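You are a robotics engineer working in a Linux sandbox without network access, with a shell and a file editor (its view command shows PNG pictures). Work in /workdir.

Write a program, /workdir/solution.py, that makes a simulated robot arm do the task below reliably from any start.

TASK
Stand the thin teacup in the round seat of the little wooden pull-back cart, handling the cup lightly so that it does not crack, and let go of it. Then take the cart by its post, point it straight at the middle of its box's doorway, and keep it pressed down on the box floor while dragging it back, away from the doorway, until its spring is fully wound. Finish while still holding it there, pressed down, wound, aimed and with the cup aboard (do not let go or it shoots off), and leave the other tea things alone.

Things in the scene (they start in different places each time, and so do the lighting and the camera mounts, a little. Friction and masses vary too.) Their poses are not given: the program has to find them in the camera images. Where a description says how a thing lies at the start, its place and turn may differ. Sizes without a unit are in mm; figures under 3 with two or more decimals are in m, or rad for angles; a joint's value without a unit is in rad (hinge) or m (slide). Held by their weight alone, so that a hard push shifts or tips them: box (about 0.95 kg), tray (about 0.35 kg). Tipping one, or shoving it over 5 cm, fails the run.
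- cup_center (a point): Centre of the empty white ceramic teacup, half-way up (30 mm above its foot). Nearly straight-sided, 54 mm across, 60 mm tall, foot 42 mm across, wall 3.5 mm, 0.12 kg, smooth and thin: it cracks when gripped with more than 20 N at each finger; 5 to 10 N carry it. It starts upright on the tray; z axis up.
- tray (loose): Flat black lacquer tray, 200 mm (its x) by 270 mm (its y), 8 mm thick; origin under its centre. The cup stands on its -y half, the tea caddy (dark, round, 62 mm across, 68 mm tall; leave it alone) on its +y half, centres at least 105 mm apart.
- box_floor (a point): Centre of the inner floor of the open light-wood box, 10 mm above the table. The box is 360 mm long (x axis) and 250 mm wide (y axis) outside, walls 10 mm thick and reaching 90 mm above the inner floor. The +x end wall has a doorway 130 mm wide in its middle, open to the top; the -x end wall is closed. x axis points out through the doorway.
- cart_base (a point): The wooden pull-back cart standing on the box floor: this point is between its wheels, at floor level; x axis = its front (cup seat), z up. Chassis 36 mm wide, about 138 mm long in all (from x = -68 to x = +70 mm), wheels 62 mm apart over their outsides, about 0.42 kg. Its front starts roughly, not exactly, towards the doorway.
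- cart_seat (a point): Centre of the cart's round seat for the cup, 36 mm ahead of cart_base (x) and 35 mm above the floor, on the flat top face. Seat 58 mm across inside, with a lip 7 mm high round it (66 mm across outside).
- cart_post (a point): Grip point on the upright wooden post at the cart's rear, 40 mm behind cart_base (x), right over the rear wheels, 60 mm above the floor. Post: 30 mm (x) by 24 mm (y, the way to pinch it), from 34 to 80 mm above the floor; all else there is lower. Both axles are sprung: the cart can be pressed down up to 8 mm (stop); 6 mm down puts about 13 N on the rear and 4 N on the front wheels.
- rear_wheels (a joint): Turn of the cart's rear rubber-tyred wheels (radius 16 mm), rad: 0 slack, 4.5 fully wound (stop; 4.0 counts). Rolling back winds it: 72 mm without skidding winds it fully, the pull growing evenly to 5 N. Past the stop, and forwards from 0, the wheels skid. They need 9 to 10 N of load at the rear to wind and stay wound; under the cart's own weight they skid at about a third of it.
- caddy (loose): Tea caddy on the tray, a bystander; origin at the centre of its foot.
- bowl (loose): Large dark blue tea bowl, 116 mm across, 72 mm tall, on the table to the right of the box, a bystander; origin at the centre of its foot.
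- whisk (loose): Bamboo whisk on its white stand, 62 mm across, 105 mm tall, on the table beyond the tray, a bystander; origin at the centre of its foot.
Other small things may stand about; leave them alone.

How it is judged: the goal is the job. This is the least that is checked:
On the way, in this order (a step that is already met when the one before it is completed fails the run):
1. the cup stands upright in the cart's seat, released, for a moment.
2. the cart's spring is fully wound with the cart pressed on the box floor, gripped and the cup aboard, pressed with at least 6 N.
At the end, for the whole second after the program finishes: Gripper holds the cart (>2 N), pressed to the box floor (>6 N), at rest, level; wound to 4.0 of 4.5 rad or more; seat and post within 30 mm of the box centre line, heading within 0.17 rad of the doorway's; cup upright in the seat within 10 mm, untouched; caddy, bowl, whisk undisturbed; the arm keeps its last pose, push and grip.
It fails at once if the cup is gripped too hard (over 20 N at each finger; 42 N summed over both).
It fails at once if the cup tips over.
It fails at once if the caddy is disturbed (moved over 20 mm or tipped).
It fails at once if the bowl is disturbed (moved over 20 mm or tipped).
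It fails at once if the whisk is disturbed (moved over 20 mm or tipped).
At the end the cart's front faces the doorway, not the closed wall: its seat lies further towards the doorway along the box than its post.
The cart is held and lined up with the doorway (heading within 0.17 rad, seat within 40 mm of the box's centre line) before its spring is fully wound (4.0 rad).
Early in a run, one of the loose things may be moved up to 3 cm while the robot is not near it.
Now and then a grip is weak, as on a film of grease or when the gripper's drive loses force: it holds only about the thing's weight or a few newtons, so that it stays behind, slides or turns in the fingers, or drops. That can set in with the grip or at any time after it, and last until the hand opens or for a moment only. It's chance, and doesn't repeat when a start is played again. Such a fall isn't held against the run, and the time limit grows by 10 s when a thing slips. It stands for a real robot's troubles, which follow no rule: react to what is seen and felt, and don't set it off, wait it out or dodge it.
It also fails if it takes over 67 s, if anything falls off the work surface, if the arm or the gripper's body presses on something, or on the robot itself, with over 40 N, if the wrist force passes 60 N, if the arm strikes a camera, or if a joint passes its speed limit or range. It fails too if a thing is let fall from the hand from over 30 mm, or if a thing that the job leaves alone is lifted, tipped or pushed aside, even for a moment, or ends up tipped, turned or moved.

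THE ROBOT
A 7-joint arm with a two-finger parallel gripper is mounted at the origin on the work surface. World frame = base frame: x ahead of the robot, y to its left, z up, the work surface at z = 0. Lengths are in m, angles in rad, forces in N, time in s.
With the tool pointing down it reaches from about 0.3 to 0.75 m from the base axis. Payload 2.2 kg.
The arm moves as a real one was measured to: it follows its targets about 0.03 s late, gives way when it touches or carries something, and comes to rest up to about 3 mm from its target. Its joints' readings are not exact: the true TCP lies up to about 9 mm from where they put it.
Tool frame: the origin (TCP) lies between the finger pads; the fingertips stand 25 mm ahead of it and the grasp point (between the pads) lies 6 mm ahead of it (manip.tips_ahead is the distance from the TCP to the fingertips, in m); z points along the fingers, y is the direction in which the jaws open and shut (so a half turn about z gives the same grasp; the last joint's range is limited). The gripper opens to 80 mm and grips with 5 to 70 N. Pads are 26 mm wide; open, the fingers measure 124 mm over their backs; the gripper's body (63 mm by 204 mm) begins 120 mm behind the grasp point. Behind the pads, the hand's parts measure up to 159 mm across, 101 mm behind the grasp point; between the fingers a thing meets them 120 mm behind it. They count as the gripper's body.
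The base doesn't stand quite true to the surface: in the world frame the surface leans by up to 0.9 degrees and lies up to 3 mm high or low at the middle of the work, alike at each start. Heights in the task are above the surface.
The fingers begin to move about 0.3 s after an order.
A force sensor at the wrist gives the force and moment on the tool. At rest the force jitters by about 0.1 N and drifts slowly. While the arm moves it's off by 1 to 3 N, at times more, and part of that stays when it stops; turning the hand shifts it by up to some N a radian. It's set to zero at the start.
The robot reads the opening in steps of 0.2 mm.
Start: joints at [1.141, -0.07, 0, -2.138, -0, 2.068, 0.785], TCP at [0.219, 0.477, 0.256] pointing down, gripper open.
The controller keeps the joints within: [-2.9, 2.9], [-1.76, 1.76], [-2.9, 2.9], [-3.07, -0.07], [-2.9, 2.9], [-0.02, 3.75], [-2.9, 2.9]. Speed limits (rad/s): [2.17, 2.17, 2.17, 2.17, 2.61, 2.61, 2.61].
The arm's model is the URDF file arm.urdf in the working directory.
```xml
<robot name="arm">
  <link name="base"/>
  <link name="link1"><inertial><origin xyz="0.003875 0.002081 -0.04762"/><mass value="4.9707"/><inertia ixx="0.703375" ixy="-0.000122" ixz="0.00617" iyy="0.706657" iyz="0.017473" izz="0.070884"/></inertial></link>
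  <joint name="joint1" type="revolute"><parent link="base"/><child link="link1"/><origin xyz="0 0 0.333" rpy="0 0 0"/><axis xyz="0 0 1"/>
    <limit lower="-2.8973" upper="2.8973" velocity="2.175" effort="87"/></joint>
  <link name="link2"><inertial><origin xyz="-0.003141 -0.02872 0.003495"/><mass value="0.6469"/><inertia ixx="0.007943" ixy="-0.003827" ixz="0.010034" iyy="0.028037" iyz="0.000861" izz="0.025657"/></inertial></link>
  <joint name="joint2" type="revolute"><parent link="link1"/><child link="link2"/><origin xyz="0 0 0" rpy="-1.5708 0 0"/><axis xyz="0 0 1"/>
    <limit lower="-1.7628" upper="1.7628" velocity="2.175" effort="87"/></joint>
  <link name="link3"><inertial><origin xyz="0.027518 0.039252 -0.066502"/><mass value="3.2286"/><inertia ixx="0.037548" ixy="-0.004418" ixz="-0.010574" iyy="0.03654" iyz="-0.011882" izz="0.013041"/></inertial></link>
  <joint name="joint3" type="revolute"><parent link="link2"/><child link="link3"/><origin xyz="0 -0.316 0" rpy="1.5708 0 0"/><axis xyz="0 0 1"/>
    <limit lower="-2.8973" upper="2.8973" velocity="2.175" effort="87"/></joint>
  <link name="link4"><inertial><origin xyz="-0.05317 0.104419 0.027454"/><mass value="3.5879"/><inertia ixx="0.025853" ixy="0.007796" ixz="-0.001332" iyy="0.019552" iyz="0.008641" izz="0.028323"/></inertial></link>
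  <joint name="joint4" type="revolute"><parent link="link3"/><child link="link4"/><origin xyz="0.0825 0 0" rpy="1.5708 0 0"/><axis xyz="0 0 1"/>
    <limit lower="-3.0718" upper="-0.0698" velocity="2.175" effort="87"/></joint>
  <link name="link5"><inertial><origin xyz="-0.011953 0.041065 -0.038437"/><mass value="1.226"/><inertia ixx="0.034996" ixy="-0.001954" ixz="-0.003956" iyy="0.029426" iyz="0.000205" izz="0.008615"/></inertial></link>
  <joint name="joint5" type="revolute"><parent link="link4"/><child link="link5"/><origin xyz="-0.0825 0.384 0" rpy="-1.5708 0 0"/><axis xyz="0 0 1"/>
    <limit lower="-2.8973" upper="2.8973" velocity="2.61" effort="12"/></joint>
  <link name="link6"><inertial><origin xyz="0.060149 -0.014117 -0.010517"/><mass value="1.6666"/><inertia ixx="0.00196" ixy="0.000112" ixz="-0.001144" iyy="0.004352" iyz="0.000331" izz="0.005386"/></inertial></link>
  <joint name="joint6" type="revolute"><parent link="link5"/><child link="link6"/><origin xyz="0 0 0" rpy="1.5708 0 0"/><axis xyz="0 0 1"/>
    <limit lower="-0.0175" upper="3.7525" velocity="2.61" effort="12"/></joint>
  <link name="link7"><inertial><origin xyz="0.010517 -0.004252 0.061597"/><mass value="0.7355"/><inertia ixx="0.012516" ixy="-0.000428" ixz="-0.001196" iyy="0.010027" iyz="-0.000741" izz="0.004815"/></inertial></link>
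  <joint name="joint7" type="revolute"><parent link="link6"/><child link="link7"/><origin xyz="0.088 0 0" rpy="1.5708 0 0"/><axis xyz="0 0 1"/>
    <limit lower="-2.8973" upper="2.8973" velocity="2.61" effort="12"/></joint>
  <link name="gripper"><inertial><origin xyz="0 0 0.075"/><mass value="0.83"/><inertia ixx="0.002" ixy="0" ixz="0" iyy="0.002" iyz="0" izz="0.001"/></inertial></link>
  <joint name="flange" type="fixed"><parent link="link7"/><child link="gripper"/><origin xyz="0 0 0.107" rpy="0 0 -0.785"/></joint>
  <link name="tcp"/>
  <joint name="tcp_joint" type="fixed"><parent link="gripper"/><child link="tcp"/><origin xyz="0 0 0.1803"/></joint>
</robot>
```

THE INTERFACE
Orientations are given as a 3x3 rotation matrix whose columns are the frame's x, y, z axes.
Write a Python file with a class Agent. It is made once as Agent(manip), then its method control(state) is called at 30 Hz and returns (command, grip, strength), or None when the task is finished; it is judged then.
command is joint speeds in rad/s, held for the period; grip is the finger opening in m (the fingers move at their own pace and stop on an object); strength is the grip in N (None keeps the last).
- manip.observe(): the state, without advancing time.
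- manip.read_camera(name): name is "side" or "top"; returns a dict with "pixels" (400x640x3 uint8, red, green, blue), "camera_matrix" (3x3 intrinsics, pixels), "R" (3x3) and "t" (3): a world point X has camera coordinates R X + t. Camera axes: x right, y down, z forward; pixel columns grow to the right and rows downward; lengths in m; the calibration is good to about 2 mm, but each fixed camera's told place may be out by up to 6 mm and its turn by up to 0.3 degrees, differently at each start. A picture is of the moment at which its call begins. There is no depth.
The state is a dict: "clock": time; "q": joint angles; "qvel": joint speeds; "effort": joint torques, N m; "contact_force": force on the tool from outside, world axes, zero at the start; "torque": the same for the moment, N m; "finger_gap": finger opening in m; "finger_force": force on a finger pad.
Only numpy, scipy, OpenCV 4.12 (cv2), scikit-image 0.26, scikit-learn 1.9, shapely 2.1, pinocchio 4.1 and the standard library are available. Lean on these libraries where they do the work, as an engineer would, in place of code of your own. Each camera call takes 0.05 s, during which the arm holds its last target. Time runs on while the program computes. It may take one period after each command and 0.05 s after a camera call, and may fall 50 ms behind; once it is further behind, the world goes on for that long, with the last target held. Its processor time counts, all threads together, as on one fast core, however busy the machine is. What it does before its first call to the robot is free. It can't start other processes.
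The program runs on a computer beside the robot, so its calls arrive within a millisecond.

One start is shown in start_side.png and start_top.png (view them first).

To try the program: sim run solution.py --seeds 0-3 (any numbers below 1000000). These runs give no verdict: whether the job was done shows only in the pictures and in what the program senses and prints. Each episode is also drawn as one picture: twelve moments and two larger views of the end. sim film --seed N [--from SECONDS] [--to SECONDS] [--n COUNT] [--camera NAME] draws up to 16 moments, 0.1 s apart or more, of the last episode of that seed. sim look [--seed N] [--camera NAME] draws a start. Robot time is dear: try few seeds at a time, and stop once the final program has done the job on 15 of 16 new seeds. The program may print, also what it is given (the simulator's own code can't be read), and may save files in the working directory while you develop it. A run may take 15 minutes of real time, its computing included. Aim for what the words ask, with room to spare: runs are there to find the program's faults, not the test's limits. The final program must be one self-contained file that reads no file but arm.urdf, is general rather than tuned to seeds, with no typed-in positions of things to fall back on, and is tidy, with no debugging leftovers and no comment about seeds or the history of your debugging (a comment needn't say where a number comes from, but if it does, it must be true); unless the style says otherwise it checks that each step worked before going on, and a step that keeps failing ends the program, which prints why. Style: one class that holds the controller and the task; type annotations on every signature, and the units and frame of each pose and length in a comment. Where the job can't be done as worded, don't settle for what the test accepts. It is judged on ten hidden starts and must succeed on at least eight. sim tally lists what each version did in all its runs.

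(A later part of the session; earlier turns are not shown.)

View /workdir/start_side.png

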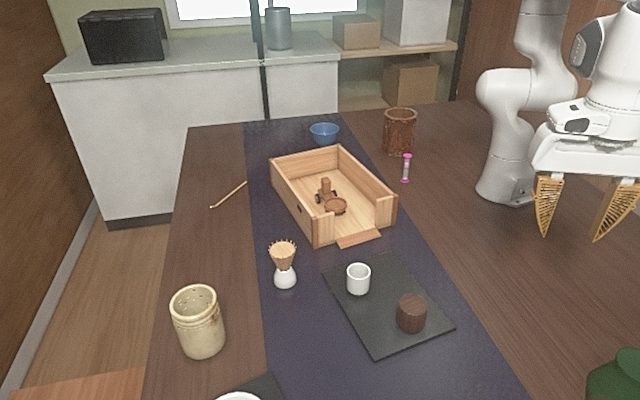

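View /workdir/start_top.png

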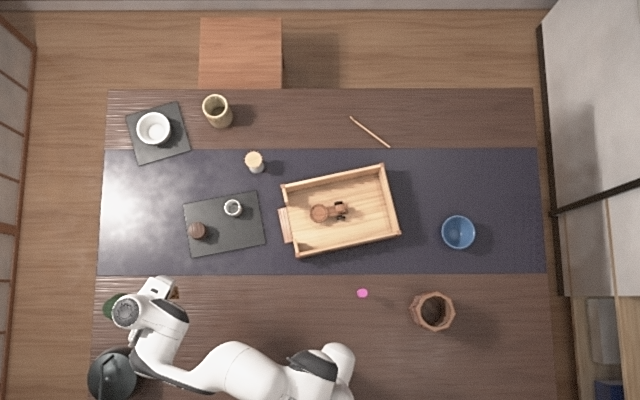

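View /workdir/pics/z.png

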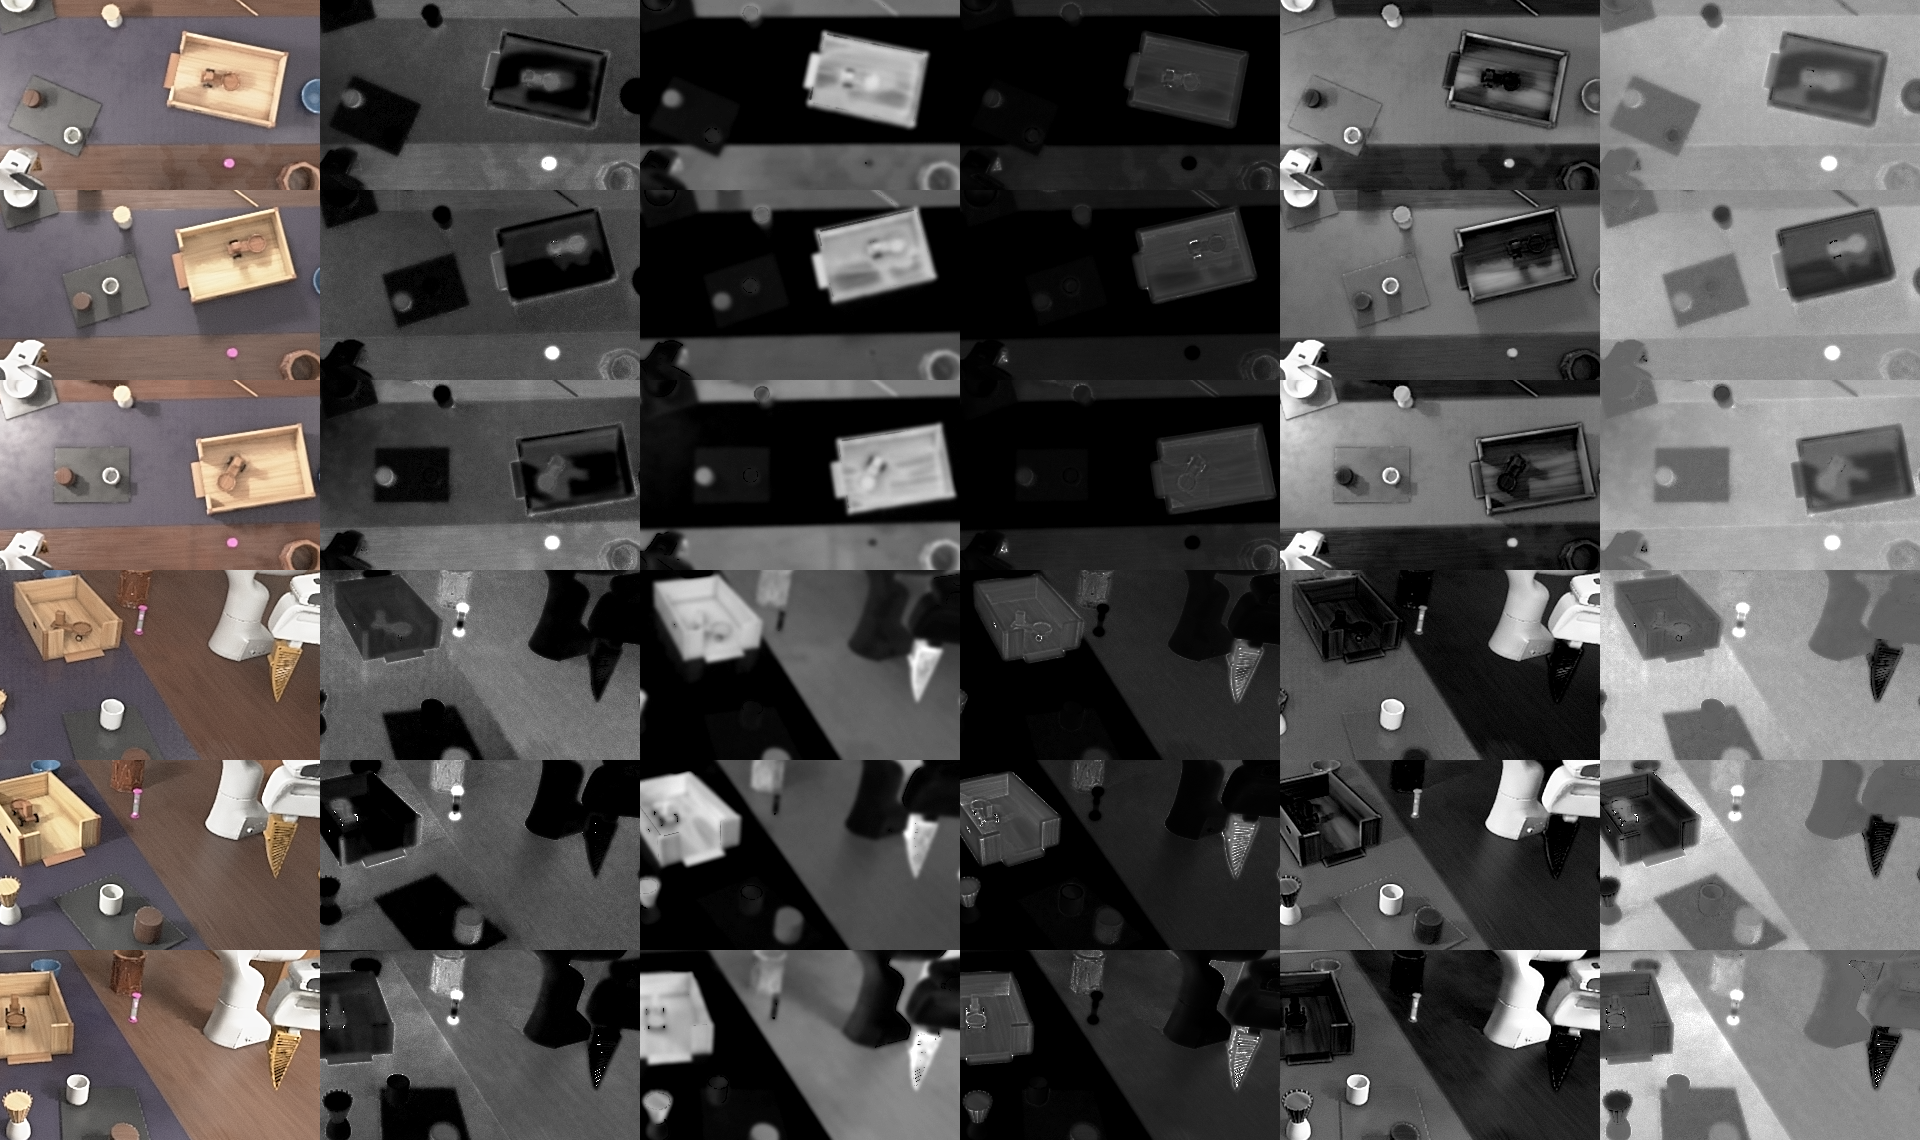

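```bash
cd /workdir; cat > vis.py <<'E'
import numpy as np, cv2, itertools
from scipy.spatial.transform import Rotation
def block(x,y,z): return np.array(list(itertools.product(x,y,z)))/1000
def drum(rings,x=0):
    a=np.linspace(0,2*np.pi,24,endpoint=False)
    return np.vstack([np.c_[x+r*np.cos(a),r*np.sin(a),np.full(24,z)] for r,z in rings])/1000
def wheel(x,y,r):
    return drum([(r,y-4),(r,y+4)],x)[:,[0,2,1]]+[0,0,r/1000]
BOX=[(block((180,212),(-65,65),(0,6)),1),(block((-180,180),(-125,125),(0,100)),1)]
CART=[(wheel(-40,27,16),-1.2),(wheel(-40,-27,16),-1.2),(block((-68,40),(-18,18),(22,34)),-.3),
 (drum([(33,32),(33,42)],36),-.55),(drum([(27.5,39)],36),-.2),(block((-55,-25),(-12,12),(34,80)),-.4),(block((-55,-25),(-12,12),(80,)),-.1)]
CUP=[(drum([(21,0),(26,8),(27,60)]),1)]
CUPTOP=[(drum([(21,0),(26,8),(27,60)]),.5),(drum([(27,60)]),1),(drum([(22,60)]),.6)]
def Rz(a): return Rotation.from_rotvec([0,0,a]).as_matrix()
def project(c,P):
    u=(np.atleast_2d(P)@c['R'].T+c['t'])@c['camera_matrix'].T
    return u[:,:2]/u[:,2:]
def onplane(c,px,z):
    o=-c['R'].T@c['t']; d=c['R'].T@np.linalg.solve(c['camera_matrix'],[*px,1])
    return o+d*(z-o[2])/d[2]
def feature(c,k):
    r,g,b=cv2.split(c['pixels'].astype(np.float32))
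    l=.3*r+.59*g+.11*b
    if k=='shade': return np.log(l+20)
    if k=='wood': return np.clip((r-b)+.5*l,60,150)
    if k=='white': return l-1.5*np.abs(r-b)
def band(im,s): return cv2.GaussianBlur(im,(0,0),.6)-cv2.GaussianBlur(im,(0,0),s)
def scores(c,f,parts,p,R,reach,s):
    pts=[project(c,P@R.T+p) for P,_ in parts]; al=np.vstack(pts)
    lo=np.floor(al.min(0)).astype(int)-4; w,h=np.ceil(al.max(0)).astype(int)+5-lo
    t=np.zeros((h*6,w*6),np.float32)
    for u,(_,v) in zip(pts,parts):
        cv2.fillConvexPoly(t,cv2.convexHull(np.round(((u-lo+.5)*6-.5)*16).astype(np.int32)),v,shift=4)
    t=band(cv2.resize(t,(w,h),interpolation=cv2.INTER_AREA),s)
    win=cv2.getRectSubPix(f,(w+2*reach,h+2*reach),(lo[0]+(w-1)/2,lo[1]+(h-1)/2))
    return cv2.matchTemplate(band(win,s),t,cv2.TM_CCOEFF_NORMED)
def match(c,f,parts,p,R,reach,s=3):
    m=scores(c,f,parts,p,R,reach,s)
    _,v,_,(x,y)=cv2.minMaxLoc(m[1:-1,1:-1]);x+=1;y+=1
    sub=[np.clip((a-d)/(2*min(a-2*b+d,-1e-6)),-1,1) for a,b,d in(m[y,x-1:x+2],m[y-1:y+2,x])]
    return v,project(c,p)[0]+[x-reach,y-reach]+sub
def fit(c,f,parts,p,yaws,reach,s=3):
    r=[match(c,f,parts,p,Rz(a),reach,s) for a in yaws]
    k=int(np.argmax([v for v,_ in r])); return r[k][0],onplane(c,r[k][1],p[2]),yaws[k],np.array([v for v,_ in r])
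def polish(c,f,parts,p,a,s=3):
    from scipy.optimize import minimize
    def cost(v): return -scores(c,f,parts,p+[v[0],v[1],0],Rz(a+v[2]),3,s)[3,3]
    r=minimize(cost,np.zeros(3),method='Nelder-Mead',options=dict(initial_simplex=np.vstack([np.zeros(3),np.diag([.002,.002,.05])]),maxfev=50))
    return -r.fun,p+[*r.x[:2],0],a+r.x[2]
def draw(c,items,ctr,h,S):
    u=np.round(project(c,ctr)[0]).astype(int); k=S/(2*h)
    im=cv2.resize(cv2.getRectSubPix(np.ascontiguousarray(c['pixels'][...,::-1]),(2*h,2*h),(u[0]-.5,u[1]-.5)),(S,S),interpolation=cv2.INTER_CUBIC)
    for parts,p,R in items:
        for P,_ in parts:
            q=(project(c,P@R.T+p)-(u-h)+.5)*k-.5
            cv2.polylines(im,[cv2.convexHull(np.round(q).astype(np.int32))],True,(255,0,0),1)
    return im
if __name__=='__main__':
    import pickle,time; cv2.setNumThreads(1)
    A=[];B=[]
    for i in range(12):
      d=pickle.load(open(f'data/s{i}.pkl','rb'))
      for c in d['top'][:2]:
        t0=time.time()
        f=feature(c,'wood')
        v,p,a,_=fit(c,f,BOX,np.array([.52,0,0.]),np.arange(0,6.28,.2),110,8)
        v,p,a,sc=fit(c,f,BOX,p,a+np.r_[np.arange(-.15,.16,.05),np.pi+np.arange(-.15,.16,.05)],15,5)
        v,p,a=polish(c,f,BOX,p,a,5); t1=time.time()
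        f=feature(c,'shade')
        v2,p2,a2,s2=fit(c,f,CART,p+[0,0,.01],np.arange(0,6.28,.15),32)
        s2=np.roll(s2,-s2.argmax())[5:-4].max()
        v2,p2,a2=polish(c,f,CART,p2,a2)
        print(i,'box %.2f (%.2f %.2f)'%(v,sc[:7].max(),sc[7:].max()),p.round(4),round(a,3),'cart %.2f/%.2f'%(v2,s2),(Rz(-a)@(p2-p)).round(4),round(a2-a,3),'%.2f %.2f'%(t1-t0,time.time()-t1))
      A.append(draw(c,[(BOX,p,Rz(a))],p,80,320));B.append(draw(c,[(CART,p2,Rz(a2))],p2,28,480))
    cv2.imwrite('pics/z.png',np.vstack([np.hstack(A[:6]),np.hstack(A[6:])]+[np.hstack(B[i:i+4]) for i in(0,4,8)]))
E
python3 vis.py
```

View /workdir/pics/z.png

```text
0 box 0.92 (0.91 0.68) [ 0.5548 -0.1338  0.    ] 1.353 cart 0.79/0.70 [0.0221 0.0029 0.01  ] 3.168 0.34 0.06
0 box 0.92 (0.91 0.68) [ 0.5548 -0.1338  0.    ] 1.354 cart 0.79/0.70 [0.0222 0.0033 0.01  ] 3.161 0.34 0.07
1 box 0.85 (0.80 0.63) [ 0.5964 -0.1451  0.    ] 1.777 cart 0.76/0.67 [ 0.0281 -0.0235  0.01  ] 0.048 0.24 0.05
1 box 0.85 (0.80 0.63) [ 0.5966 -0.145   0.    ] 1.777 cart 0.76/0.68 [ 0.028  -0.0228  0.01  ] 0.055 0.24 0.05
2 box 0.89 (0.86 0.62) [ 0.5916 -0.0304  0.    ] 1.391 cart 0.82/0.75 [-0.0115 -0.01    0.01  ] 3.393 0.23 0.05
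2 box 0.89 (0.86 0.62) [ 0.5916 -0.0303  0.    ] 1.391 cart 0.82/0.75 [-0.0117 -0.0104  0.01  ] 3.391 0.23 0.05
3 box 0.85 (0.81 0.55) [ 0.6337 -0.1012 -0.    ] 1.382 cart 0.71/0.60 [-0.0124 -0.0422  0.01  ] -0.217 0.23 0.05
3 box 0.84 (0.81 0.55) [ 0.6337 -0.1011  0.    ] 1.382 cart 0.71/0.60 [-0.0132 -0.0418  0.01  ] -0.218 0.24 0.06
4 box 0.90 (0.88 0.70) [ 0.4826 -0.0958  0.    ] 1.611 cart 0.83/0.44 [0.0199 0.0244 0.01  ] 3.829 0.22 0.05
4 box 0.90 (0.88 0.70) [ 0.4824 -0.0958  0.    ] 1.611 cart 0.82/0.44 [0.0195 0.0244 0.01  ] 3.819 0.22 0.05
5 box 0.88 (0.64 0.84) [ 0.5158 -0.1169  0.    ] 7.757 cart 0.74/0.66 [-0.0397 -0.0137  0.01  ] -3.455 0.23 0.05
5 box 0.88 (0.64 0.84) [ 0.5157 -0.117   0.    ] 7.757 cart 0.74/0.66 [-0.0397 -0.014   0.01  ] -3.45 0.22 0.05
6 box 0.89 (0.84 0.63) [ 0.6368 -0.1795  0.    ] 1.52 cart 0.83/0.66 [ 0.0053 -0.0209  0.01  ] -0.01 0.22 0.05
6 box 0.89 (0.84 0.63) [ 0.6369 -0.1795  0.    ] 1.521 cart 0.83/0.66 [ 0.005  -0.0208  0.01  ] -0.01 0.23 0.06
7 box 0.88 (0.86 0.64) [ 0.6222 -0.1575  0.    ] 1.455 cart 0.70/0.56 [-0.0444 -0.0047  0.01  ] 2.503 0.24 0.05
7 box 0.88 (0.86 0.64) [ 0.6222 -0.1573  0.    ] 1.456 cart 0.70/0.56 [-0.0446 -0.0051  0.01  ] 2.51 0.23 0.05
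8 box 0.92 (0.70 0.90) [ 0.5635 -0.0667  0.    ] 7.987 cart 0.86/0.75 [ 0.0573 -0.0009  0.01  ] -6.343 0.22 0.05
8 box 0.92 (0.70 0.90) [ 0.5636 -0.0668  0.    ] 7.986 cart 0.86/0.75 [ 0.0575 -0.0005  0.01  ] -6.342 0.22 0.05
9 box 0.90 (0.72 0.88) [ 0.5256 -0.2196 -0.    ] 7.98 cart 0.69/0.43 [0.0769 0.0048 0.01  ] -5.352 0.22 0.05
9 box 0.90 (0.72 0.88) [ 0.5256 -0.2199  0.    ] 7.98 cart 0.69/0.43 [0.0769 0.0047 0.01  ] -5.347 0.22 0.05
10 box 0.92 (0.90 0.69) [ 0.5371 -0.2023  0.    ] 1.415 cart 0.73/0.68 [0.0377 0.0276 0.01  ] 0.518 0.23 0.05
10 box 0.92 (0.90 0.69) [ 0.5375 -0.2021  0.    ] 1.415 cart 0.73/0.67 [0.0372 0.0281 0.01  ] 0.523 0.23 0.05
11 box 0.91 (0.88 0.68) [ 0.5301 -0.186   0.    ] 1.366 cart 0.82/0.58 [-0.0141 -0.0081  0.01  ] -1.427 0.23 0.05
11 box 0.91 (0.88 0.68) [ 0.5301 -0.1859  0.    ] 1.366 cart 0.82/0.58 [-0.0145 -0.0079  0.01  ] -1.43 0.23 0.05
```

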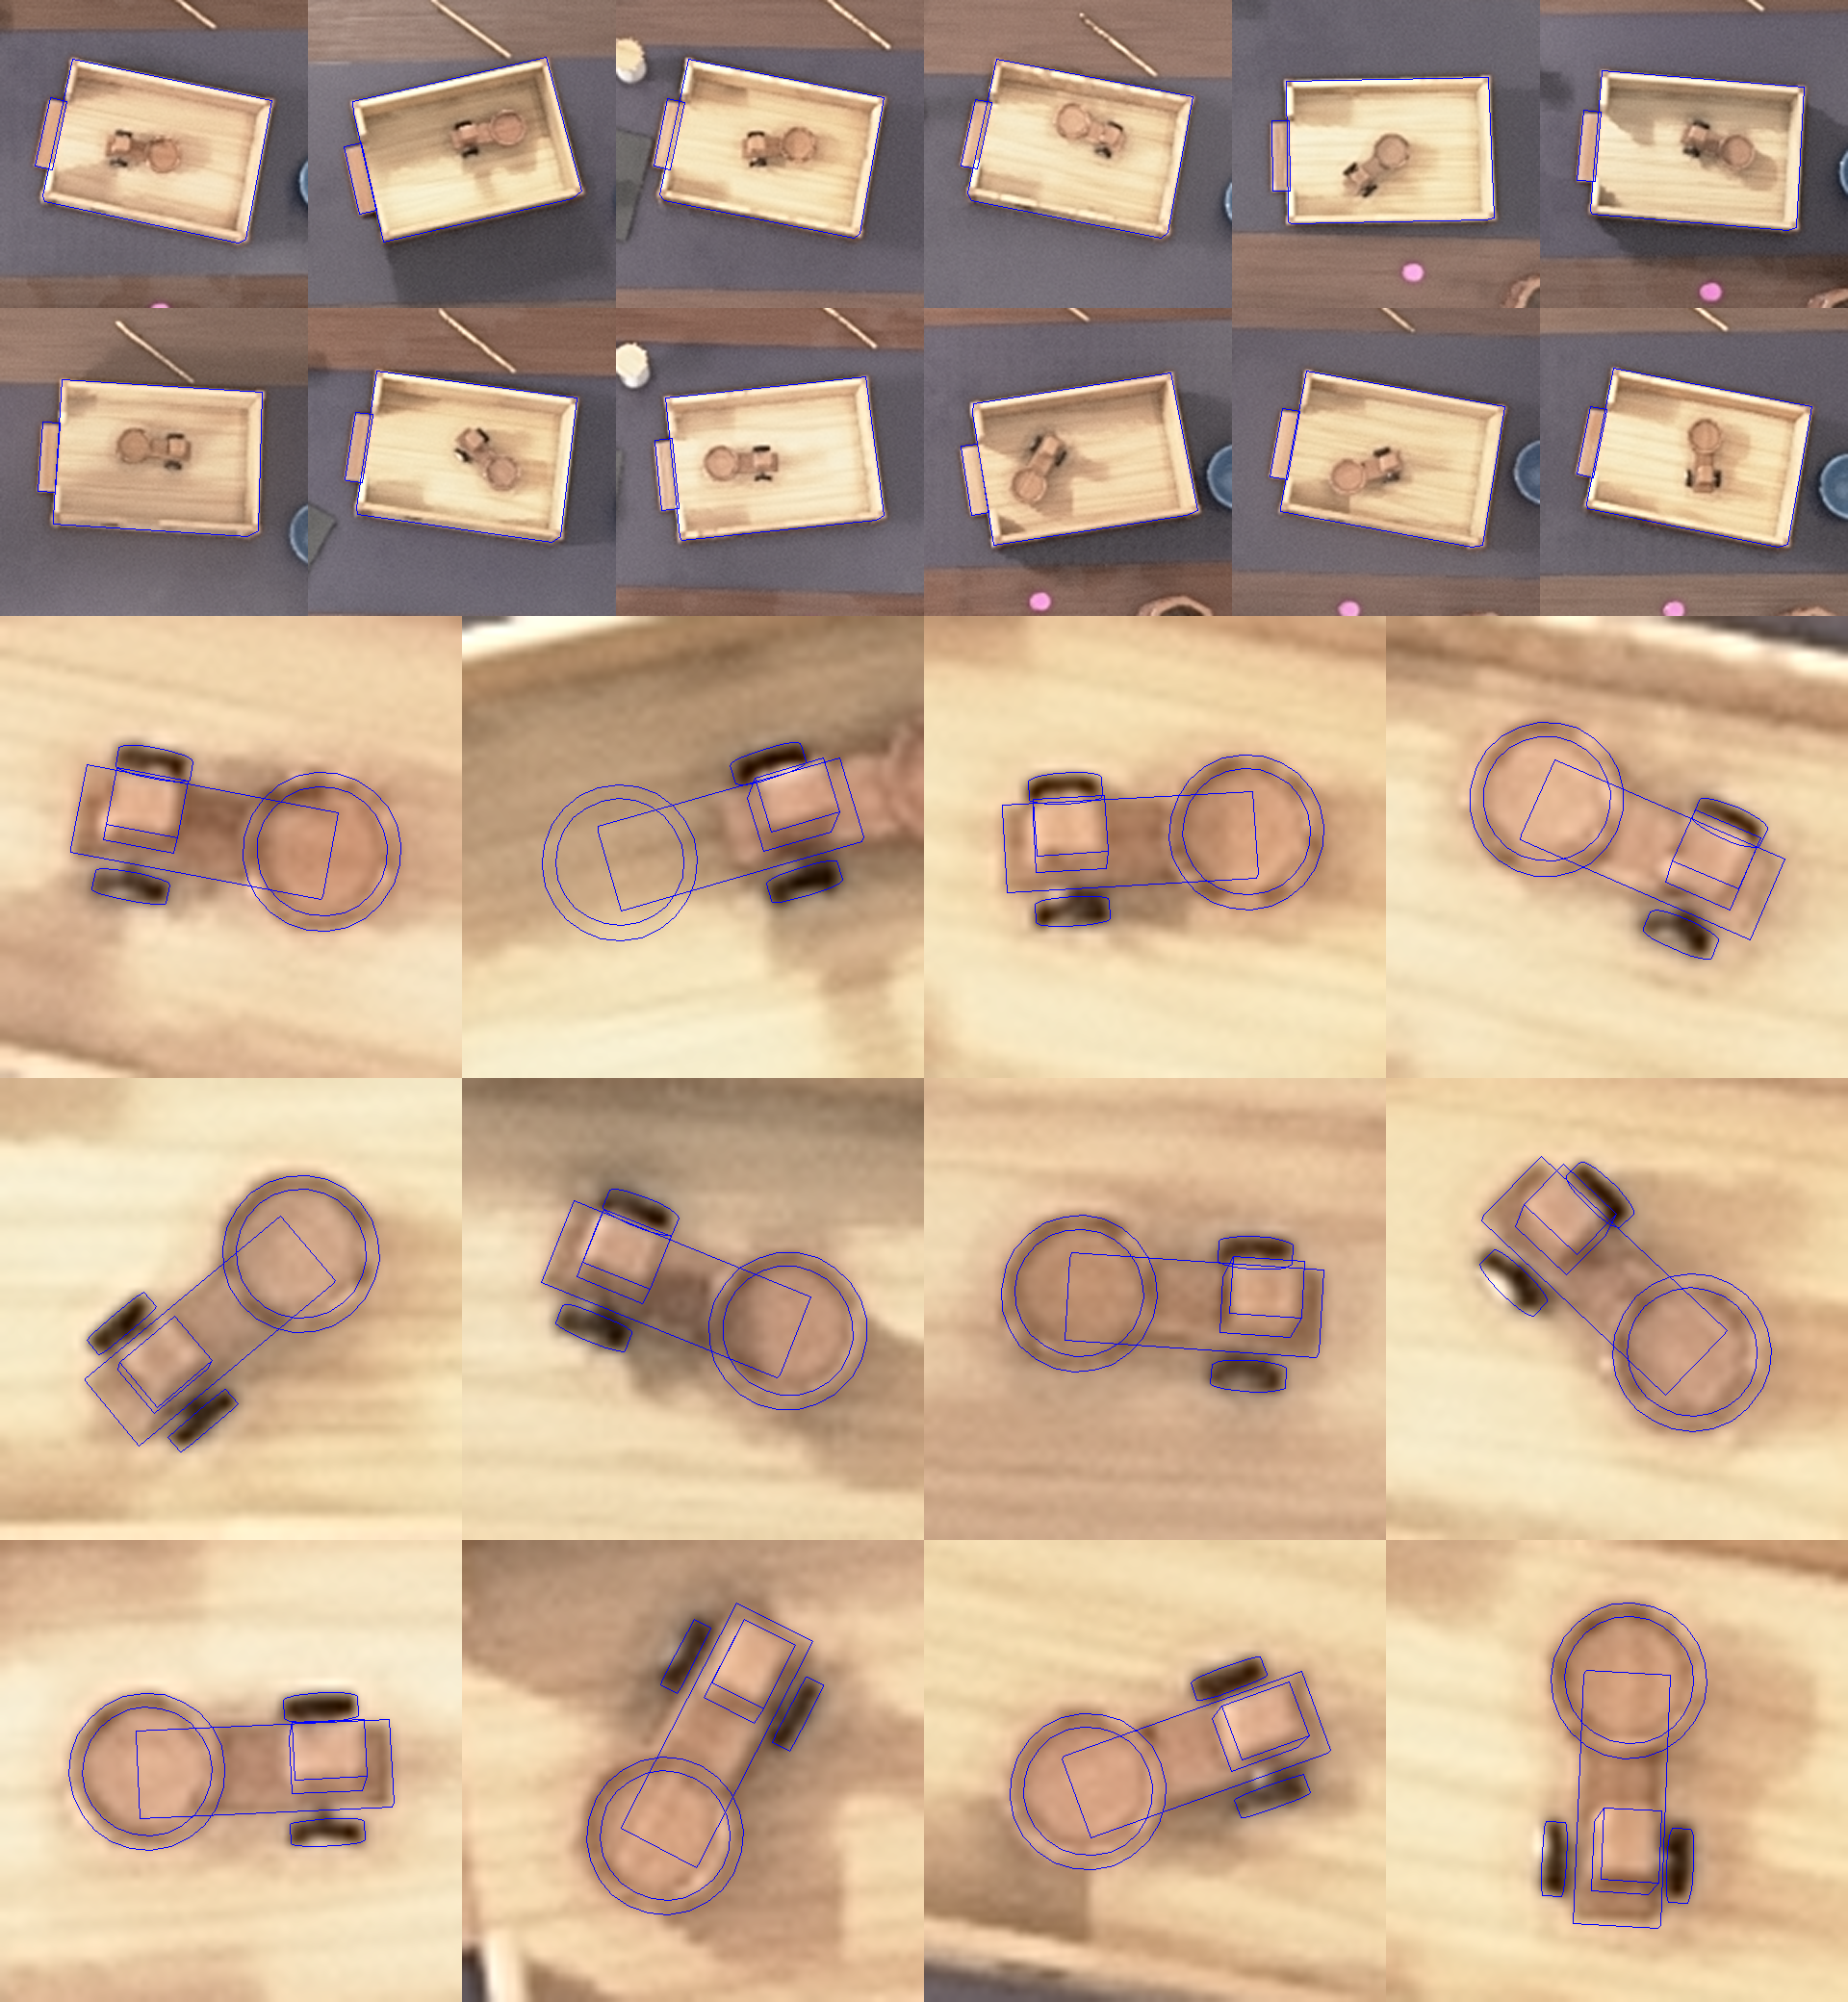

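```bash
cd /workdir; cat > t2.py <<'E'
from vis import *
import pickle,pinocchio as pin
m=pin.buildModelFromUrdf('arm.urdf');dd=m.createData()
def fingers(g):
    out=[]
    for s in(1,-1):
        out.append((np.vstack([block((-7,7),(s*g,),(25,)),block((-12,12),(s*g,s*(g+38)),(-80,))]),1))
    return out
A=[];B=[]
for i in (1,3,5,7):
    d=pickle.load(open(f'data/s{i}.pkl','rb'));pin.framesForwardKinematics(m,dd,d['st']['q']);T=dd.oMf[m.getFrameId('tcp')]
    A.append(draw(d['side'][0],[(fingers(40),T.translation,T.rotation)],T.translation+[0,0,.05],62,800))
cv2.imwrite('pics/z.png',np.vstack([np.hstack(A[:2]),np.hstack(A[2:])]))
E
python3 t2.py
```

View /workdir/pics/z.png

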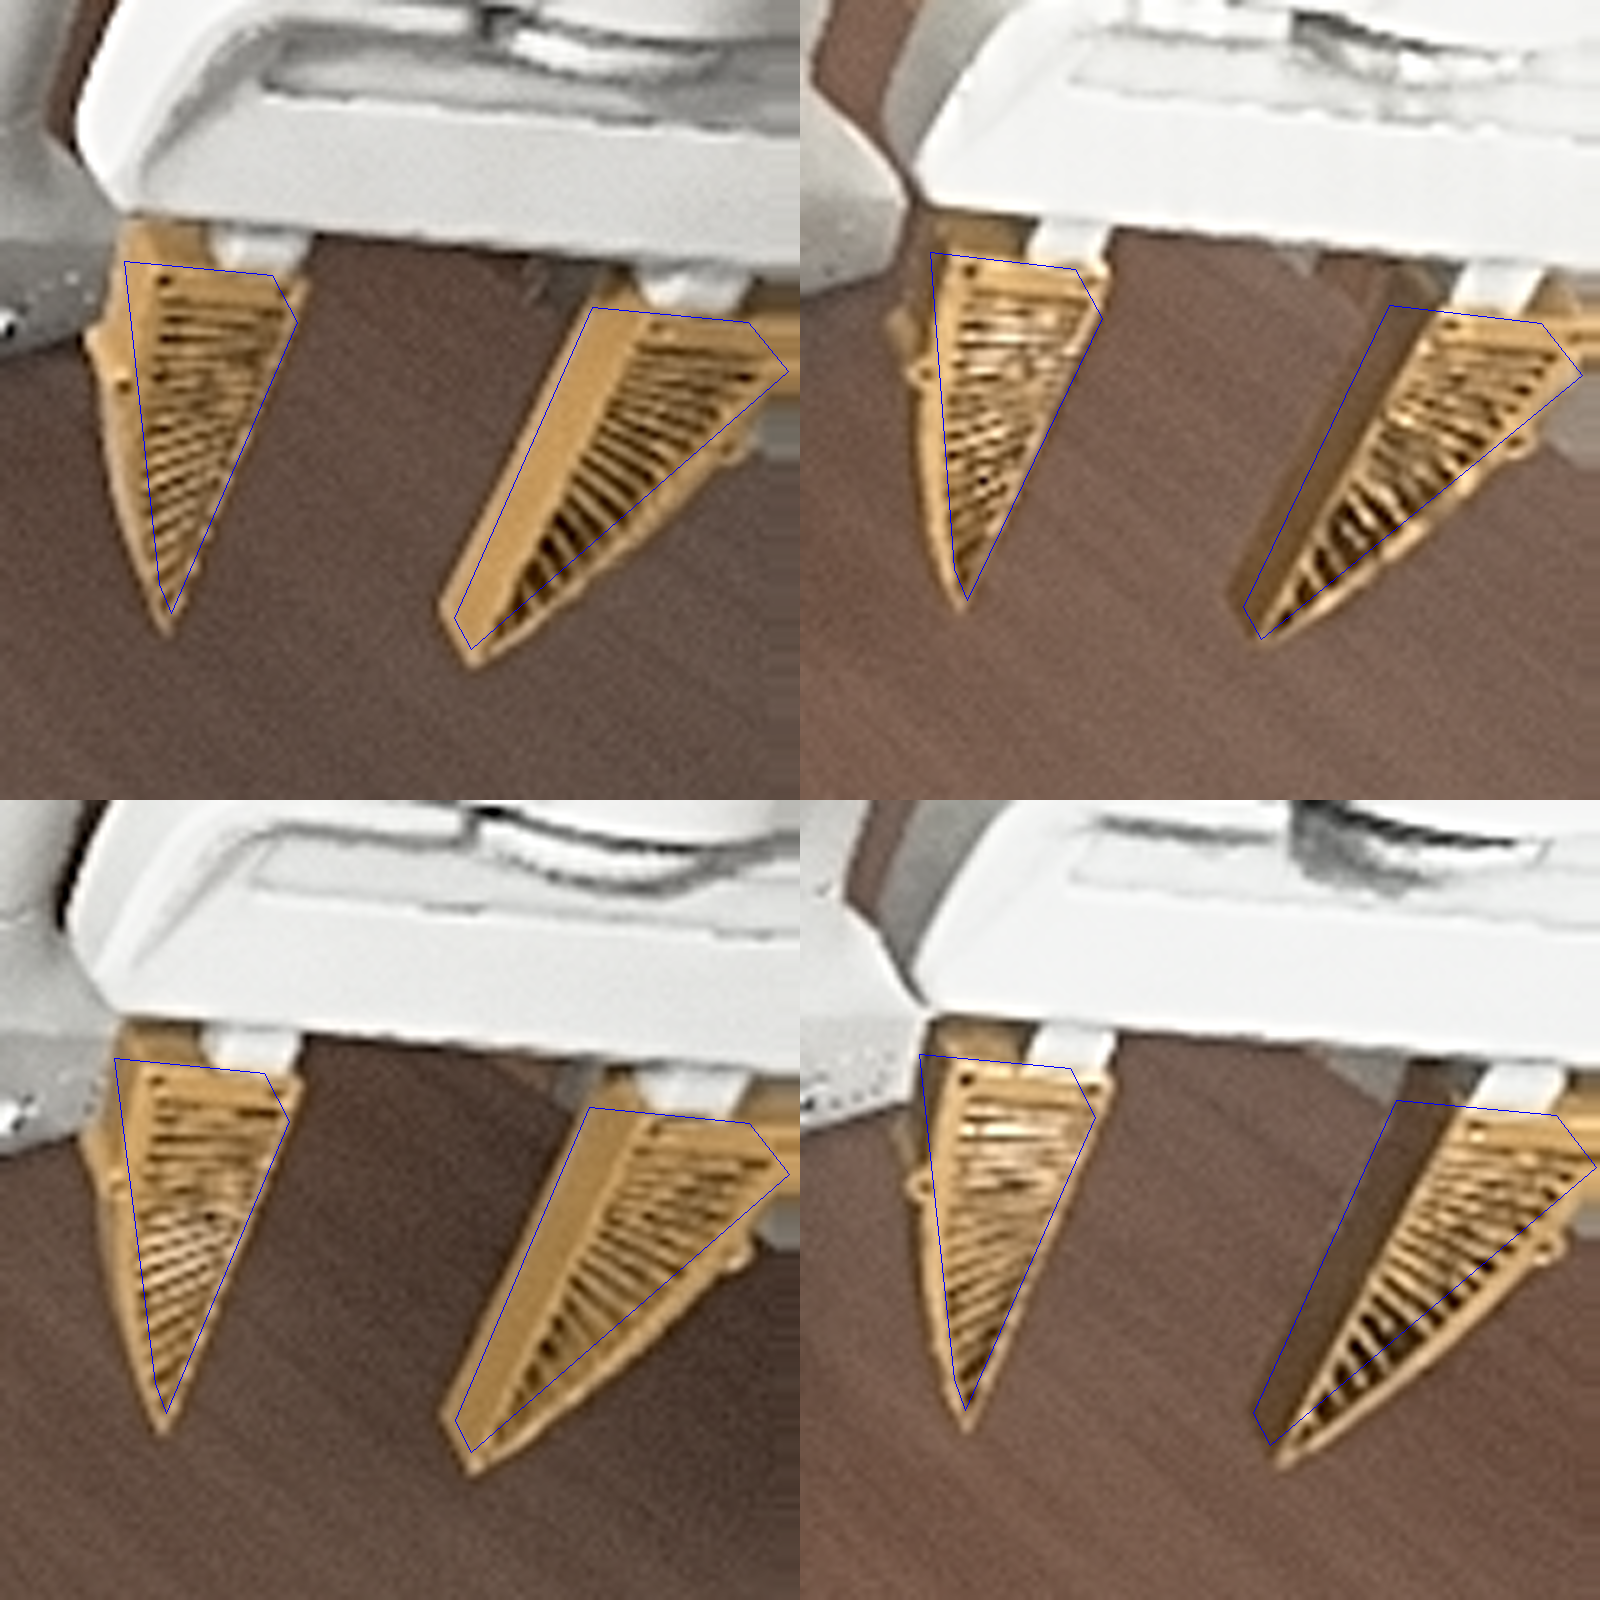

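```bash
cd /workdir; cat > solution.py <<'E'
"""Stand the teacup in the pull-back cart, aim the cart at the doorway and wind it.

Units are m, rad, N and s. Points are in the world (base) frame unless a comment says otherwise.
A "seen" point is where the top camera puts a thing; an "arm" point is where the joint readings
put it. The two differ by a few mm, which is measured near each thing before it is touched.
"""
from collections.abc import Callable, Generator, Iterable, Sequence
from itertools import product
from typing import Any

import cv2
import numpy as np
import pinocchio as pin
import shapely
from scipy.optimize import minimize
from skimage.feature import peak_local_max

Array = np.ndarray
Command = tuple[Array, float, float]  # joint speeds (rad/s), opening (m), grip (N)
Steps = Generator[Command, None, Any]
Picture = dict[str, Array]
Pose = tuple[Array, float]  # seen origin (m, world) and yaw (rad, about world z)
Part = tuple[Array, float]  # corners of a convex part (m, the thing's frame) and its tone
Look = list[tuple[str, float, list[Part]]]  # layers: colour feature, detail (pixels), parts

PERIOD = 1 / 30  # s
UP = np.array([0.0, 0.0, 1.0])
TRIES = 3

# The hand.
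GRASP_AHEAD = 0.006  # m, grasp point along the tool's z axis
OPEN = 0.080  # m
LEAN = 0.55  # rad from the vertical; lets the top camera see the fingers and what they hold

# The things; heights in m along world z.
TRAY_TOP = 0.008
BOX_FLOOR = 0.010
BOX_TOP = 0.100
BOX_INSIDE = (0.170, 0.115)  # m, half length and half width, box frame
CUP_WIDTH = 0.054  # m
CUP_GRASP = 0.040  # m above the cup's foot
CADDY_RADIUS = 0.031  # m
SEAT = np.array([0.036, 0.0, 0.035])  # m, cart frame
POST = np.array([-0.040, 0.0, 0.064])  # m, cart frame; the fingertips stay above the tyres
POST_WIDTH = 0.024  # m

# The job.
CUP_GRIP = 9.0  # N
POST_GRIP = 60.0  # N
PRESS = 15.0  # N, down on the post
DRAG = 0.088  # m along the box: 72 mm of winding and a margin for give and creep
CART_LIFT = 0.008  # m, up


class Agent:
    """Finds the things in the pictures and does the job, one command per period."""

    def __init__(self, manip: Any) -> None:
        cv2.setNumThreads(1)
        self.manip = manip
        self.model = pin.buildModelFromUrdf("arm.urdf")
        self.data = self.model.createData()
        self.tcp = self.model.getFrameId("tcp")
        self.looks = self._make_looks()
        self.state = manip.observe()
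        self.q_target = np.array(self.state["q"])
        self.opening, self.strength = OPEN, CUP_GRIP
        # Hand target: grasp point (m, arm), yaw of the tool's x axis and lean about its y axis.
        self.point, axes = self._hand()
        self.yaw, self.lean = float(np.arctan2(axes[1, 0], axes[0, 0])), 0.0
        self.to_arm = np.zeros(3)  # m, world: added to a seen point, it gives the arm point
        self.side_shift = np.zeros(2)  # pixels that make the side camera agree with the top one
        self.job = self._do_job()

    def control(self, state: dict[str, Any]) -> Command | None:
        self.state = state
        try:
            return next(self.job, None)
        except RuntimeError as reason:
            print(f"Giving up at {state['clock']:.1f} s: {reason}")
            return None

    # ---------------------------------------------------------------- the job
#JOB
    # ---------------------------------------------------------------- motion

    @staticmethod
    def _turn(yaw: float) -> Array:
        """Rotation about world z."""
        return pin.rpy.rpyToMatrix(0.0, 0.0, float(yaw))

    @staticmethod
    def _axes(yaw: float, lean: float) -> Array:
        """Tool axes (world) with the fingers pointing down and, by `lean`, towards `yaw`."""
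        return pin.rpy.rpyToMatrix(np.pi, -float(lean), float(yaw))

    def _on(self, pose: Pose, local: Array) -> Array:
        """Seen points (m, world) of points given in a thing's own frame (m)."""
        return pose[0] + local @ self._turn(pose[1]).T

    def _hand(self) -> tuple[Array, Array]:
        """Grasp point (m, arm) and tool axes (world) from the joint readings."""
        pin.framesForwardKinematics(self.model, self.data, np.asarray(self.state["q"]))
        tcp = self.data.oMf[self.tcp]
        return tcp.translation + GRASP_AHEAD * tcp.rotation[:, 2], tcp.rotation.copy()

    def _command(self) -> Command:
        """One period's command towards the hand target, keeping the elbow upright."""
        axes = self._axes(self.yaw, self.lean)
        goal = self.point - GRASP_AHEAD * axes[:, 2]
        q = self.q_target.copy()
        q[2] *= 0.9
        for _ in range(3):
            jacobian = pin.computeFrameJacobian(self.model, self.data, q, self.tcp,
                                                pin.LOCAL_WORLD_ALIGNED)
            tcp = pin.updateFramePlacement(self.model, self.data, self.tcp)
            error = np.r_[goal - tcp.translation, pin.log3(axes @ tcp.rotation.T)]
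            q += jacobian.T @ np.linalg.solve(jacobian @ jacobian.T + 1e-4 * np.eye(6), error)
        q = np.clip(q, self.model.lowerPositionLimit + 0.03, self.model.upperPositionLimit - 0.03)
        speed = (q - self.q_target) / PERIOD
        speed /= max(1.0, np.max(np.abs(speed) / (0.75 * self.model.velocityLimit)))
        self.q_target += speed * PERIOD
        return speed, self.opening, self.strength

    def _wait(self, seconds: float) -> Steps:
        """Hold the target; returns the mean force on the tool (N, world)."""
        forces = []
        for _ in range(round(seconds / PERIOD)):
            yield self._command()
            forces.append(self.state["contact_force"])
        return np.mean(forces, axis=0)

    @staticmethod
    def _ease(seconds: float) -> Array:
        """Shares of a motion, one per period, starting and ending at rest."""
        t = np.linspace(0.0, 1.0, int(np.ceil(seconds / PERIOD)) + 1)[1:]
        return (1 - np.cos(np.pi * t)) / 2

    def _move(self, point: Array, speed: float, yaw: float | None = None,
              lean: float | None = None) -> Steps:
        """Take the grasp point straight to `point` (m, arm) at about `speed` (m/s)."""
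        start = np.r_[self.point, self.yaw, self.lean]
        end = np.r_[point, self.yaw if yaw is None else yaw, self.lean if lean is None else lean]
        way = end - start
        seconds = 0.25 + max(np.linalg.norm(way[:3]) / speed, abs(way[3]) / 1.1, abs(way[4]) / 0.6)
        for share in self._ease(seconds):
            now = start + share * way
            self.point, self.yaw, self.lean = now[:3], now[3], now[4]
            yield self._command()

    def _settle(self, point: Array) -> Steps:
        """Nudge the target until the readings put the grasp point at `point` (m, arm)."""
        yield from self._wait(0.1)
        for _ in range(18):
            error = point - self._hand()[0]
            if np.linalg.norm(error) < 0.0007:
                break
            self.point = self.point + 0.2 * np.clip(error, -0.004, 0.004)
            yield self._command()

    def _close(self, width: float, strength: float) -> Steps:
        """Close gently on a thing `width` (m) across; returns whether it is in the fingers."""
        self.strength = min(strength, CUP_GRIP)
        while self.opening > width - 0.012:
            self.opening -= 0.05 * PERIOD
            yield self._command()
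        yield from self._wait(0.2)
        self.opening, self.strength = 0.0, strength
        yield from self._wait(0.45)
        return self._holds(width)

    def _holds(self, width: float) -> bool:
        """Whether the fingers are stopped by a thing `width` (m) across."""
        return abs(self.state["finger_gap"] - width) < 0.005

    # ---------------------------------------------------------------- vision

    @staticmethod
    def _block(xs: Sequence[float], ys: Sequence[float], zs: Sequence[float]) -> Array:
        """Corners (m) of a block whose bounds are given in mm."""
        return np.array(list(product(xs, ys, zs))) / 1000

    @staticmethod
    def _drum(rings: Sequence[tuple[float, float]], x: float = 0.0) -> Array:
        """Corners (m) of an upright round part at `x`, from (radius, height) pairs, all in mm."""
        angles = np.linspace(0, 2 * np.pi, 24, endpoint=False)
        return np.array([(x + r * np.cos(a), r * np.sin(a), z)
                         for r, z in rings for a in angles]) / 1000

    def _make_looks(self) -> dict[str, Look]:
        """How each thing looks: parts in its own frame (mm here), painted in the order given."""
        block, drum = self._block, self._drum
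        box = [(block((180, 212), (-65, 65), (0, 6)), 1.0),  # the sill marks the doorway
               (block((-180, 180), (-125, 125), (0, 100)), 1.0)]
        tyres = [(drum([(16, y - 4), (16, y + 4)], -40)[:, [0, 2, 1]] + 0.016 * UP, -1.2)
                 for y in (-27, 27)]
        chassis = block((-68, 40), (-18, 18), (22, 34))
        seat = drum([(33, 32), (33, 42)], 36)
        post = block((-55, -25), (-12, 12), (34, 80))
        rear = tyres + [(chassis, -0.3), (post, -0.4), (post[1::2], -0.1)]
        cup = drum([(21, 0), (26, 8), (27, 60)])
        fingers = [(np.vstack([block((-13, 13), (40 * side, (40 + thick) * side), (z,))
                               for z, thick in ((19, 2), (-6, 15), (-26, 24), (-86, 38))]), 1.0)
                   for side in (-1, 1)]  # tool axes, from the grasp point
        return {
            "box": [("wood", 6.0, box)],
            "cart": [("shade", 3.0, rear + [(seat, -0.55), (drum([(27.5, 39)], 36), -0.2)]),
                     ("red", 6.0, [(chassis, 1.0), (seat, 1.0), (post, 1.0)])],
            "laden cart": [("shade", 3.0, rear + [(seat, -0.55), (cup + SEAT, 0.1)]),
                           ("white", 6.0, [(chassis, -0.3), (seat, -0.3), (cup + SEAT, 1.0)])],
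            "cup top": [("white", 4.0, [(cup, 0.5), (drum([(27, 60)]), 1.0),
                                        (drum([(22, 60)]), 0.6)])],
            "cup side": [("white", 5.0, [(cup, 1.0)])],
            "caddy": [("red", 6.0, [(drum([(31, 0), (31, 68)]), 1.0)])],
            "fingers": [("orange", 5.0, fingers)],
        }

    def _picture(self, camera: str) -> Picture:
        """A fresh picture with its calibration and the colour features the looks use."""
        picture = {key: np.array(value) for key, value in self.manip.read_camera(camera).items()}
        if camera == "side":
            picture["camera_matrix"][:2, 2] += self.side_shift
        red, green, blue = cv2.split(picture["pixels"].astype(np.float32))
        grey = 0.3 * red + 0.59 * green + 0.11 * blue
        return picture | {
            "shade": np.log(grey + 20),
            "wood": np.clip(red - blue + 0.5 * grey, 60, 150),
            "white": grey - 1.5 * np.abs(red - blue),
            "red": (red - green - 0.6 * (green - blue)) / (grey + 100),
            "orange": np.maximum(green - blue, 5) / (grey + 60),
        }

    @staticmethod
    def _project(picture: Picture, points: Array) -> Array:
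        """Pixels (column, row) of points (m, world)."""
        rays = (points @ picture["R"].T + picture["t"]) @ picture["camera_matrix"].T
        return rays[..., :2] / rays[..., 2:]

    @staticmethod
    def _at_height(picture: Picture, pixel: Array, height: float) -> Array:
        """The point (m, world) at `height` (m) on a pixel's line of sight."""
        eye = -picture["R"].T @ picture["t"]
        ray = picture["R"].T @ np.linalg.solve(picture["camera_matrix"], [*pixel, 1.0])
        return eye + ray * (height - eye[2]) / ray[2]

    def _cross(self, top: Picture, top_pixel: Array, side: Picture, side_pixel: Array) -> Array:
        """The seen point (m) on the top camera's line of sight that best fits the side view."""
        low, high = (self._at_height(top, top_pixel, height) for height in (-0.05, 0.30))
        points = np.linspace(low, high, 1400)
        return points[np.linalg.norm(self._project(side, points) - side_pixel, axis=1).argmin()]

    @staticmethod
    def _detail(image: Array, size: float) -> Array:
        """The image without pixel noise and without shading broader than `size` (pixels)."""
        return cv2.GaussianBlur(image, (0, 0), 0.6) - cv2.GaussianBlur(image, (0, 0), size)

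    def _likeness(self, picture: Picture, name: str, origin: Array, axes: Array,
                  reach: int) -> Array:
        """Correlation with a thing painted at `origin` (m, world), shifted up to `reach` pixels."""
        fine = 2 if name == "box" else 6  # samples per pixel
        look = self.looks[name]
        corners = np.vstack([corners for _, _, parts in look for corners, _ in parts])
        outline = self._project(picture, origin + corners @ axes.T)
        low = np.floor(outline.min(axis=0)).astype(int) - 4
        size = np.ceil(outline.max(axis=0)).astype(int) + 5 - low
        maps = []
        for feature, detail, parts in look:
            canvas = np.zeros(size[::-1] * fine, np.float32)
            for corners, tone in parts:
                pixels = (self._project(picture, origin + corners @ axes.T) - low + 0.5) * fine
                hull = cv2.convexHull(np.round((pixels - 0.5) * 16).astype(np.int32))
                cv2.fillConvexPoly(canvas, hull, tone, shift=4)
            painted = cv2.resize(canvas, size, interpolation=cv2.INTER_AREA)
            window = cv2.getRectSubPix(picture[feature], size + 2 * reach, low + (size - 1) / 2)
            maps.append(cv2.matchTemplate(self._detail(window, detail),
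                                          self._detail(painted, detail), cv2.TM_CCOEFF_NORMED))
        return np.mean(maps, axis=0)

    def _spot(self, picture: Picture, name: str, origin: Array, reach: int,
              axes: Array = np.eye(3)) -> tuple[float, Array]:
        """Best likeness of a thing expected at `origin` (m, world), and its origin's pixel."""
        likeness = self._likeness(picture, name, origin, axes, reach + 1)
        _, best, _, (x, y) = cv2.minMaxLoc(likeness[1:-1, 1:-1])
        fraction = [np.clip((a - c) / (2 * min(a - 2 * b + c, -1e-6)), -1, 1)
                    for a, b, c in (likeness[y + 1, x:x + 3], likeness[y:y + 3, x + 1])]
        return best, self._project(picture, origin) + (x - reach, y - reach) + fraction

    def _search(self, top: Picture, name: str, origin: Array, yaws: Iterable[float],
                reach: int) -> Pose:
        """The likeliest pose of a thing within `reach` pixels of `origin` (m, seen)."""
        (_, pixel), yaw = max(((self._spot(top, name, origin, reach, self._turn(yaw)), yaw)
                               for yaw in yaws), key=lambda found: found[0][0])
        return self._at_height(top, pixel, origin[2]), yaw

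    def _refine(self, top: Picture, name: str, pose: Pose) -> tuple[float, Pose]:
        """Likeness and pose of a thing after fitting it to a fraction of a pixel."""
        def unlikeness(guess: Array) -> float:  # x, y (m, seen) and yaw
            origin = np.r_[guess[:2], pose[0][2]]
            return -self._likeness(top, name, origin, self._turn(guess[2]), 3)[3, 3]

        start = np.r_[pose[0][:2], pose[1]]
        simplex = np.vstack([start, start + np.diag([0.003, 0.003, 0.06])])
        fit = minimize(unlikeness, start, method="Nelder-Mead",
                       options={"initial_simplex": simplex, "maxfev": 50})
        return -fit.fun, (np.r_[fit.x[:2], pose[0][2]], fit.x[2])

    def _middle(self, top: Picture, height: float) -> Array:
        """The point (m, seen) at `height` (m) that the top camera is aimed at."""
        return self._at_height(top, top["camera_matrix"][:2, 2], height)

    def _find_box(self, top: Picture, near: Pose | None = None) -> Pose:
        """Pose of the box (origin on the table), searched for everywhere or `near` a pose."""
        yaws = np.arange(-0.15, 0.16, 0.05)
        if near is None:
            near = self._search(top, "box", self._middle(top, 0.0), np.arange(0, np.pi, 0.13), 130)
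            yaws = np.r_[yaws, yaws + np.pi]
        likeness, box = self._refine(top, "box",
                                     self._search(top, "box", near[0], near[1] + yaws, 16))
        if likeness < 0.3:
            raise RuntimeError("the box is not to be seen")
        return box

    def _find_cart(self, top: Picture, box: Pose, name: str) -> Pose:
        """Pose of the cart (origin on the box floor), looking like `name`."""
        rough = self._search(top, name, box[0] + BOX_FLOOR * UP, np.arange(0, 2 * np.pi, 0.15), 38)
        likeness, cart = self._refine(top, name, rough)
        if likeness < 0.35:
            raise RuntimeError("the cart is not to be seen in the box")
        return cart

    def _see_cup(self, top: Picture, side: Picture, foot: Array,
                 reach: int) -> tuple[float, Array, Array]:
        """Likeness, foot (m, seen) and side pixel of an upright cup near and as high as `foot`."""
        from_top, pixel = self._spot(top, "cup top", foot, reach)
        foot = self._at_height(top, pixel, foot[2])
        from_side, pixel = self._spot(side, "cup side", foot, reach)
        return min(from_top, from_side), foot, pixel

    def _find_cup(self, top: Picture, side: Picture) -> Array:
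        """Foot (m, seen) of the cup, standing anywhere."""
        middle, reach = self._middle(top, TRAY_TOP), 170
        likeness = self._likeness(top, "cup top", middle, np.eye(3), reach)
        shifts = peak_local_max(likeness, min_distance=6, num_peaks=12)[:, ::-1] - reach
        feet = [self._at_height(top, self._project(top, middle) + shift, TRAY_TOP)
                for shift in shifts]
        best, foot, _ = max((self._see_cup(top, side, foot, 14) for foot in feet),
                            key=lambda found: found[0])
        if best < 0.5:
            raise RuntimeError("no upright cup is to be seen")
        return foot
E
cat > off.py <<'E'
import pickle,numpy as np,cv2,time,solution as S
from vis import draw
np.set_printoptions(precision=4,suppress=True,linewidth=170)
class M:
    def __init__(s,st): s.st=st; s.c=None
    def observe(s): return s.st
    def read_camera(s,n): return s.c
def mk(st): return S.Agent(M(st))
def pic(a,c,n): a.manip.c=c; return a._picture(n)
def grid(L,n):
    L=L+[np.zeros_like(L[0])]*(-len(L)%n)
    cv2.imwrite('pics/z.png',np.vstack([np.hstack(L[i:i+n]) for i in range(0,len(L),n)]))
if __name__=='__main__':
  for i in range(12):
    d=pickle.load(open(f'data/s{i}.pkl','rb'));a=mk(d['st']);t0=time.time()
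    top=pic(a,d['top'][0],'top');side=pic(a,d['side'][0],'side');t1=time.time()
    box=a._find_box(top);t2=time.time();cart=a._find_cart(top,box,'cart');t3=time.time();f=a._find_cup(top,side);t4=time.time()
    fl=a._refine(top,'cart',a._search(top,'cart',cart[0],cart[1]+np.pi+np.arange(-.3,.3,.1),30))[0]
    v,f,px=a._see_cup(top,side,f,14); cv,cp=a._spot(top,'caddy',f,60)
    print(i,round(box[1],2),'cart %.2f flip %.2f'%(a._refine(top,'cart',cart)[0],fl),round(cart[1]-box[1],3),'cup %.2f'%v,f,px-a._project(side,f),'caddy %.2f'%cv,a._at_height(top,cp,.008)-f,np.diff([t0,t1,t2,t3,t4]).round(2))
E
python3 off.py
```

```text
Traceback (most recent call last):
  File "/workdir/off.py", line 15, in <module>
    d=pickle.load(open(f'data/s{i}.pkl','rb'));a=mk(d['st']);t0=time.time()
                                                 ~~^^^^^^^^^
  File "/workdir/off.py", line 8, in mk
    def mk(st): return S.Agent(M(st))
                       ~~~~~~~^^^^^^^
  File "/workdir/solution.py", line 73, in __init__
    self.job = self._do_job()
               ^^^^^^^^^^^^
AttributeError: 'Agent' object has no attribute '_do_job'
```

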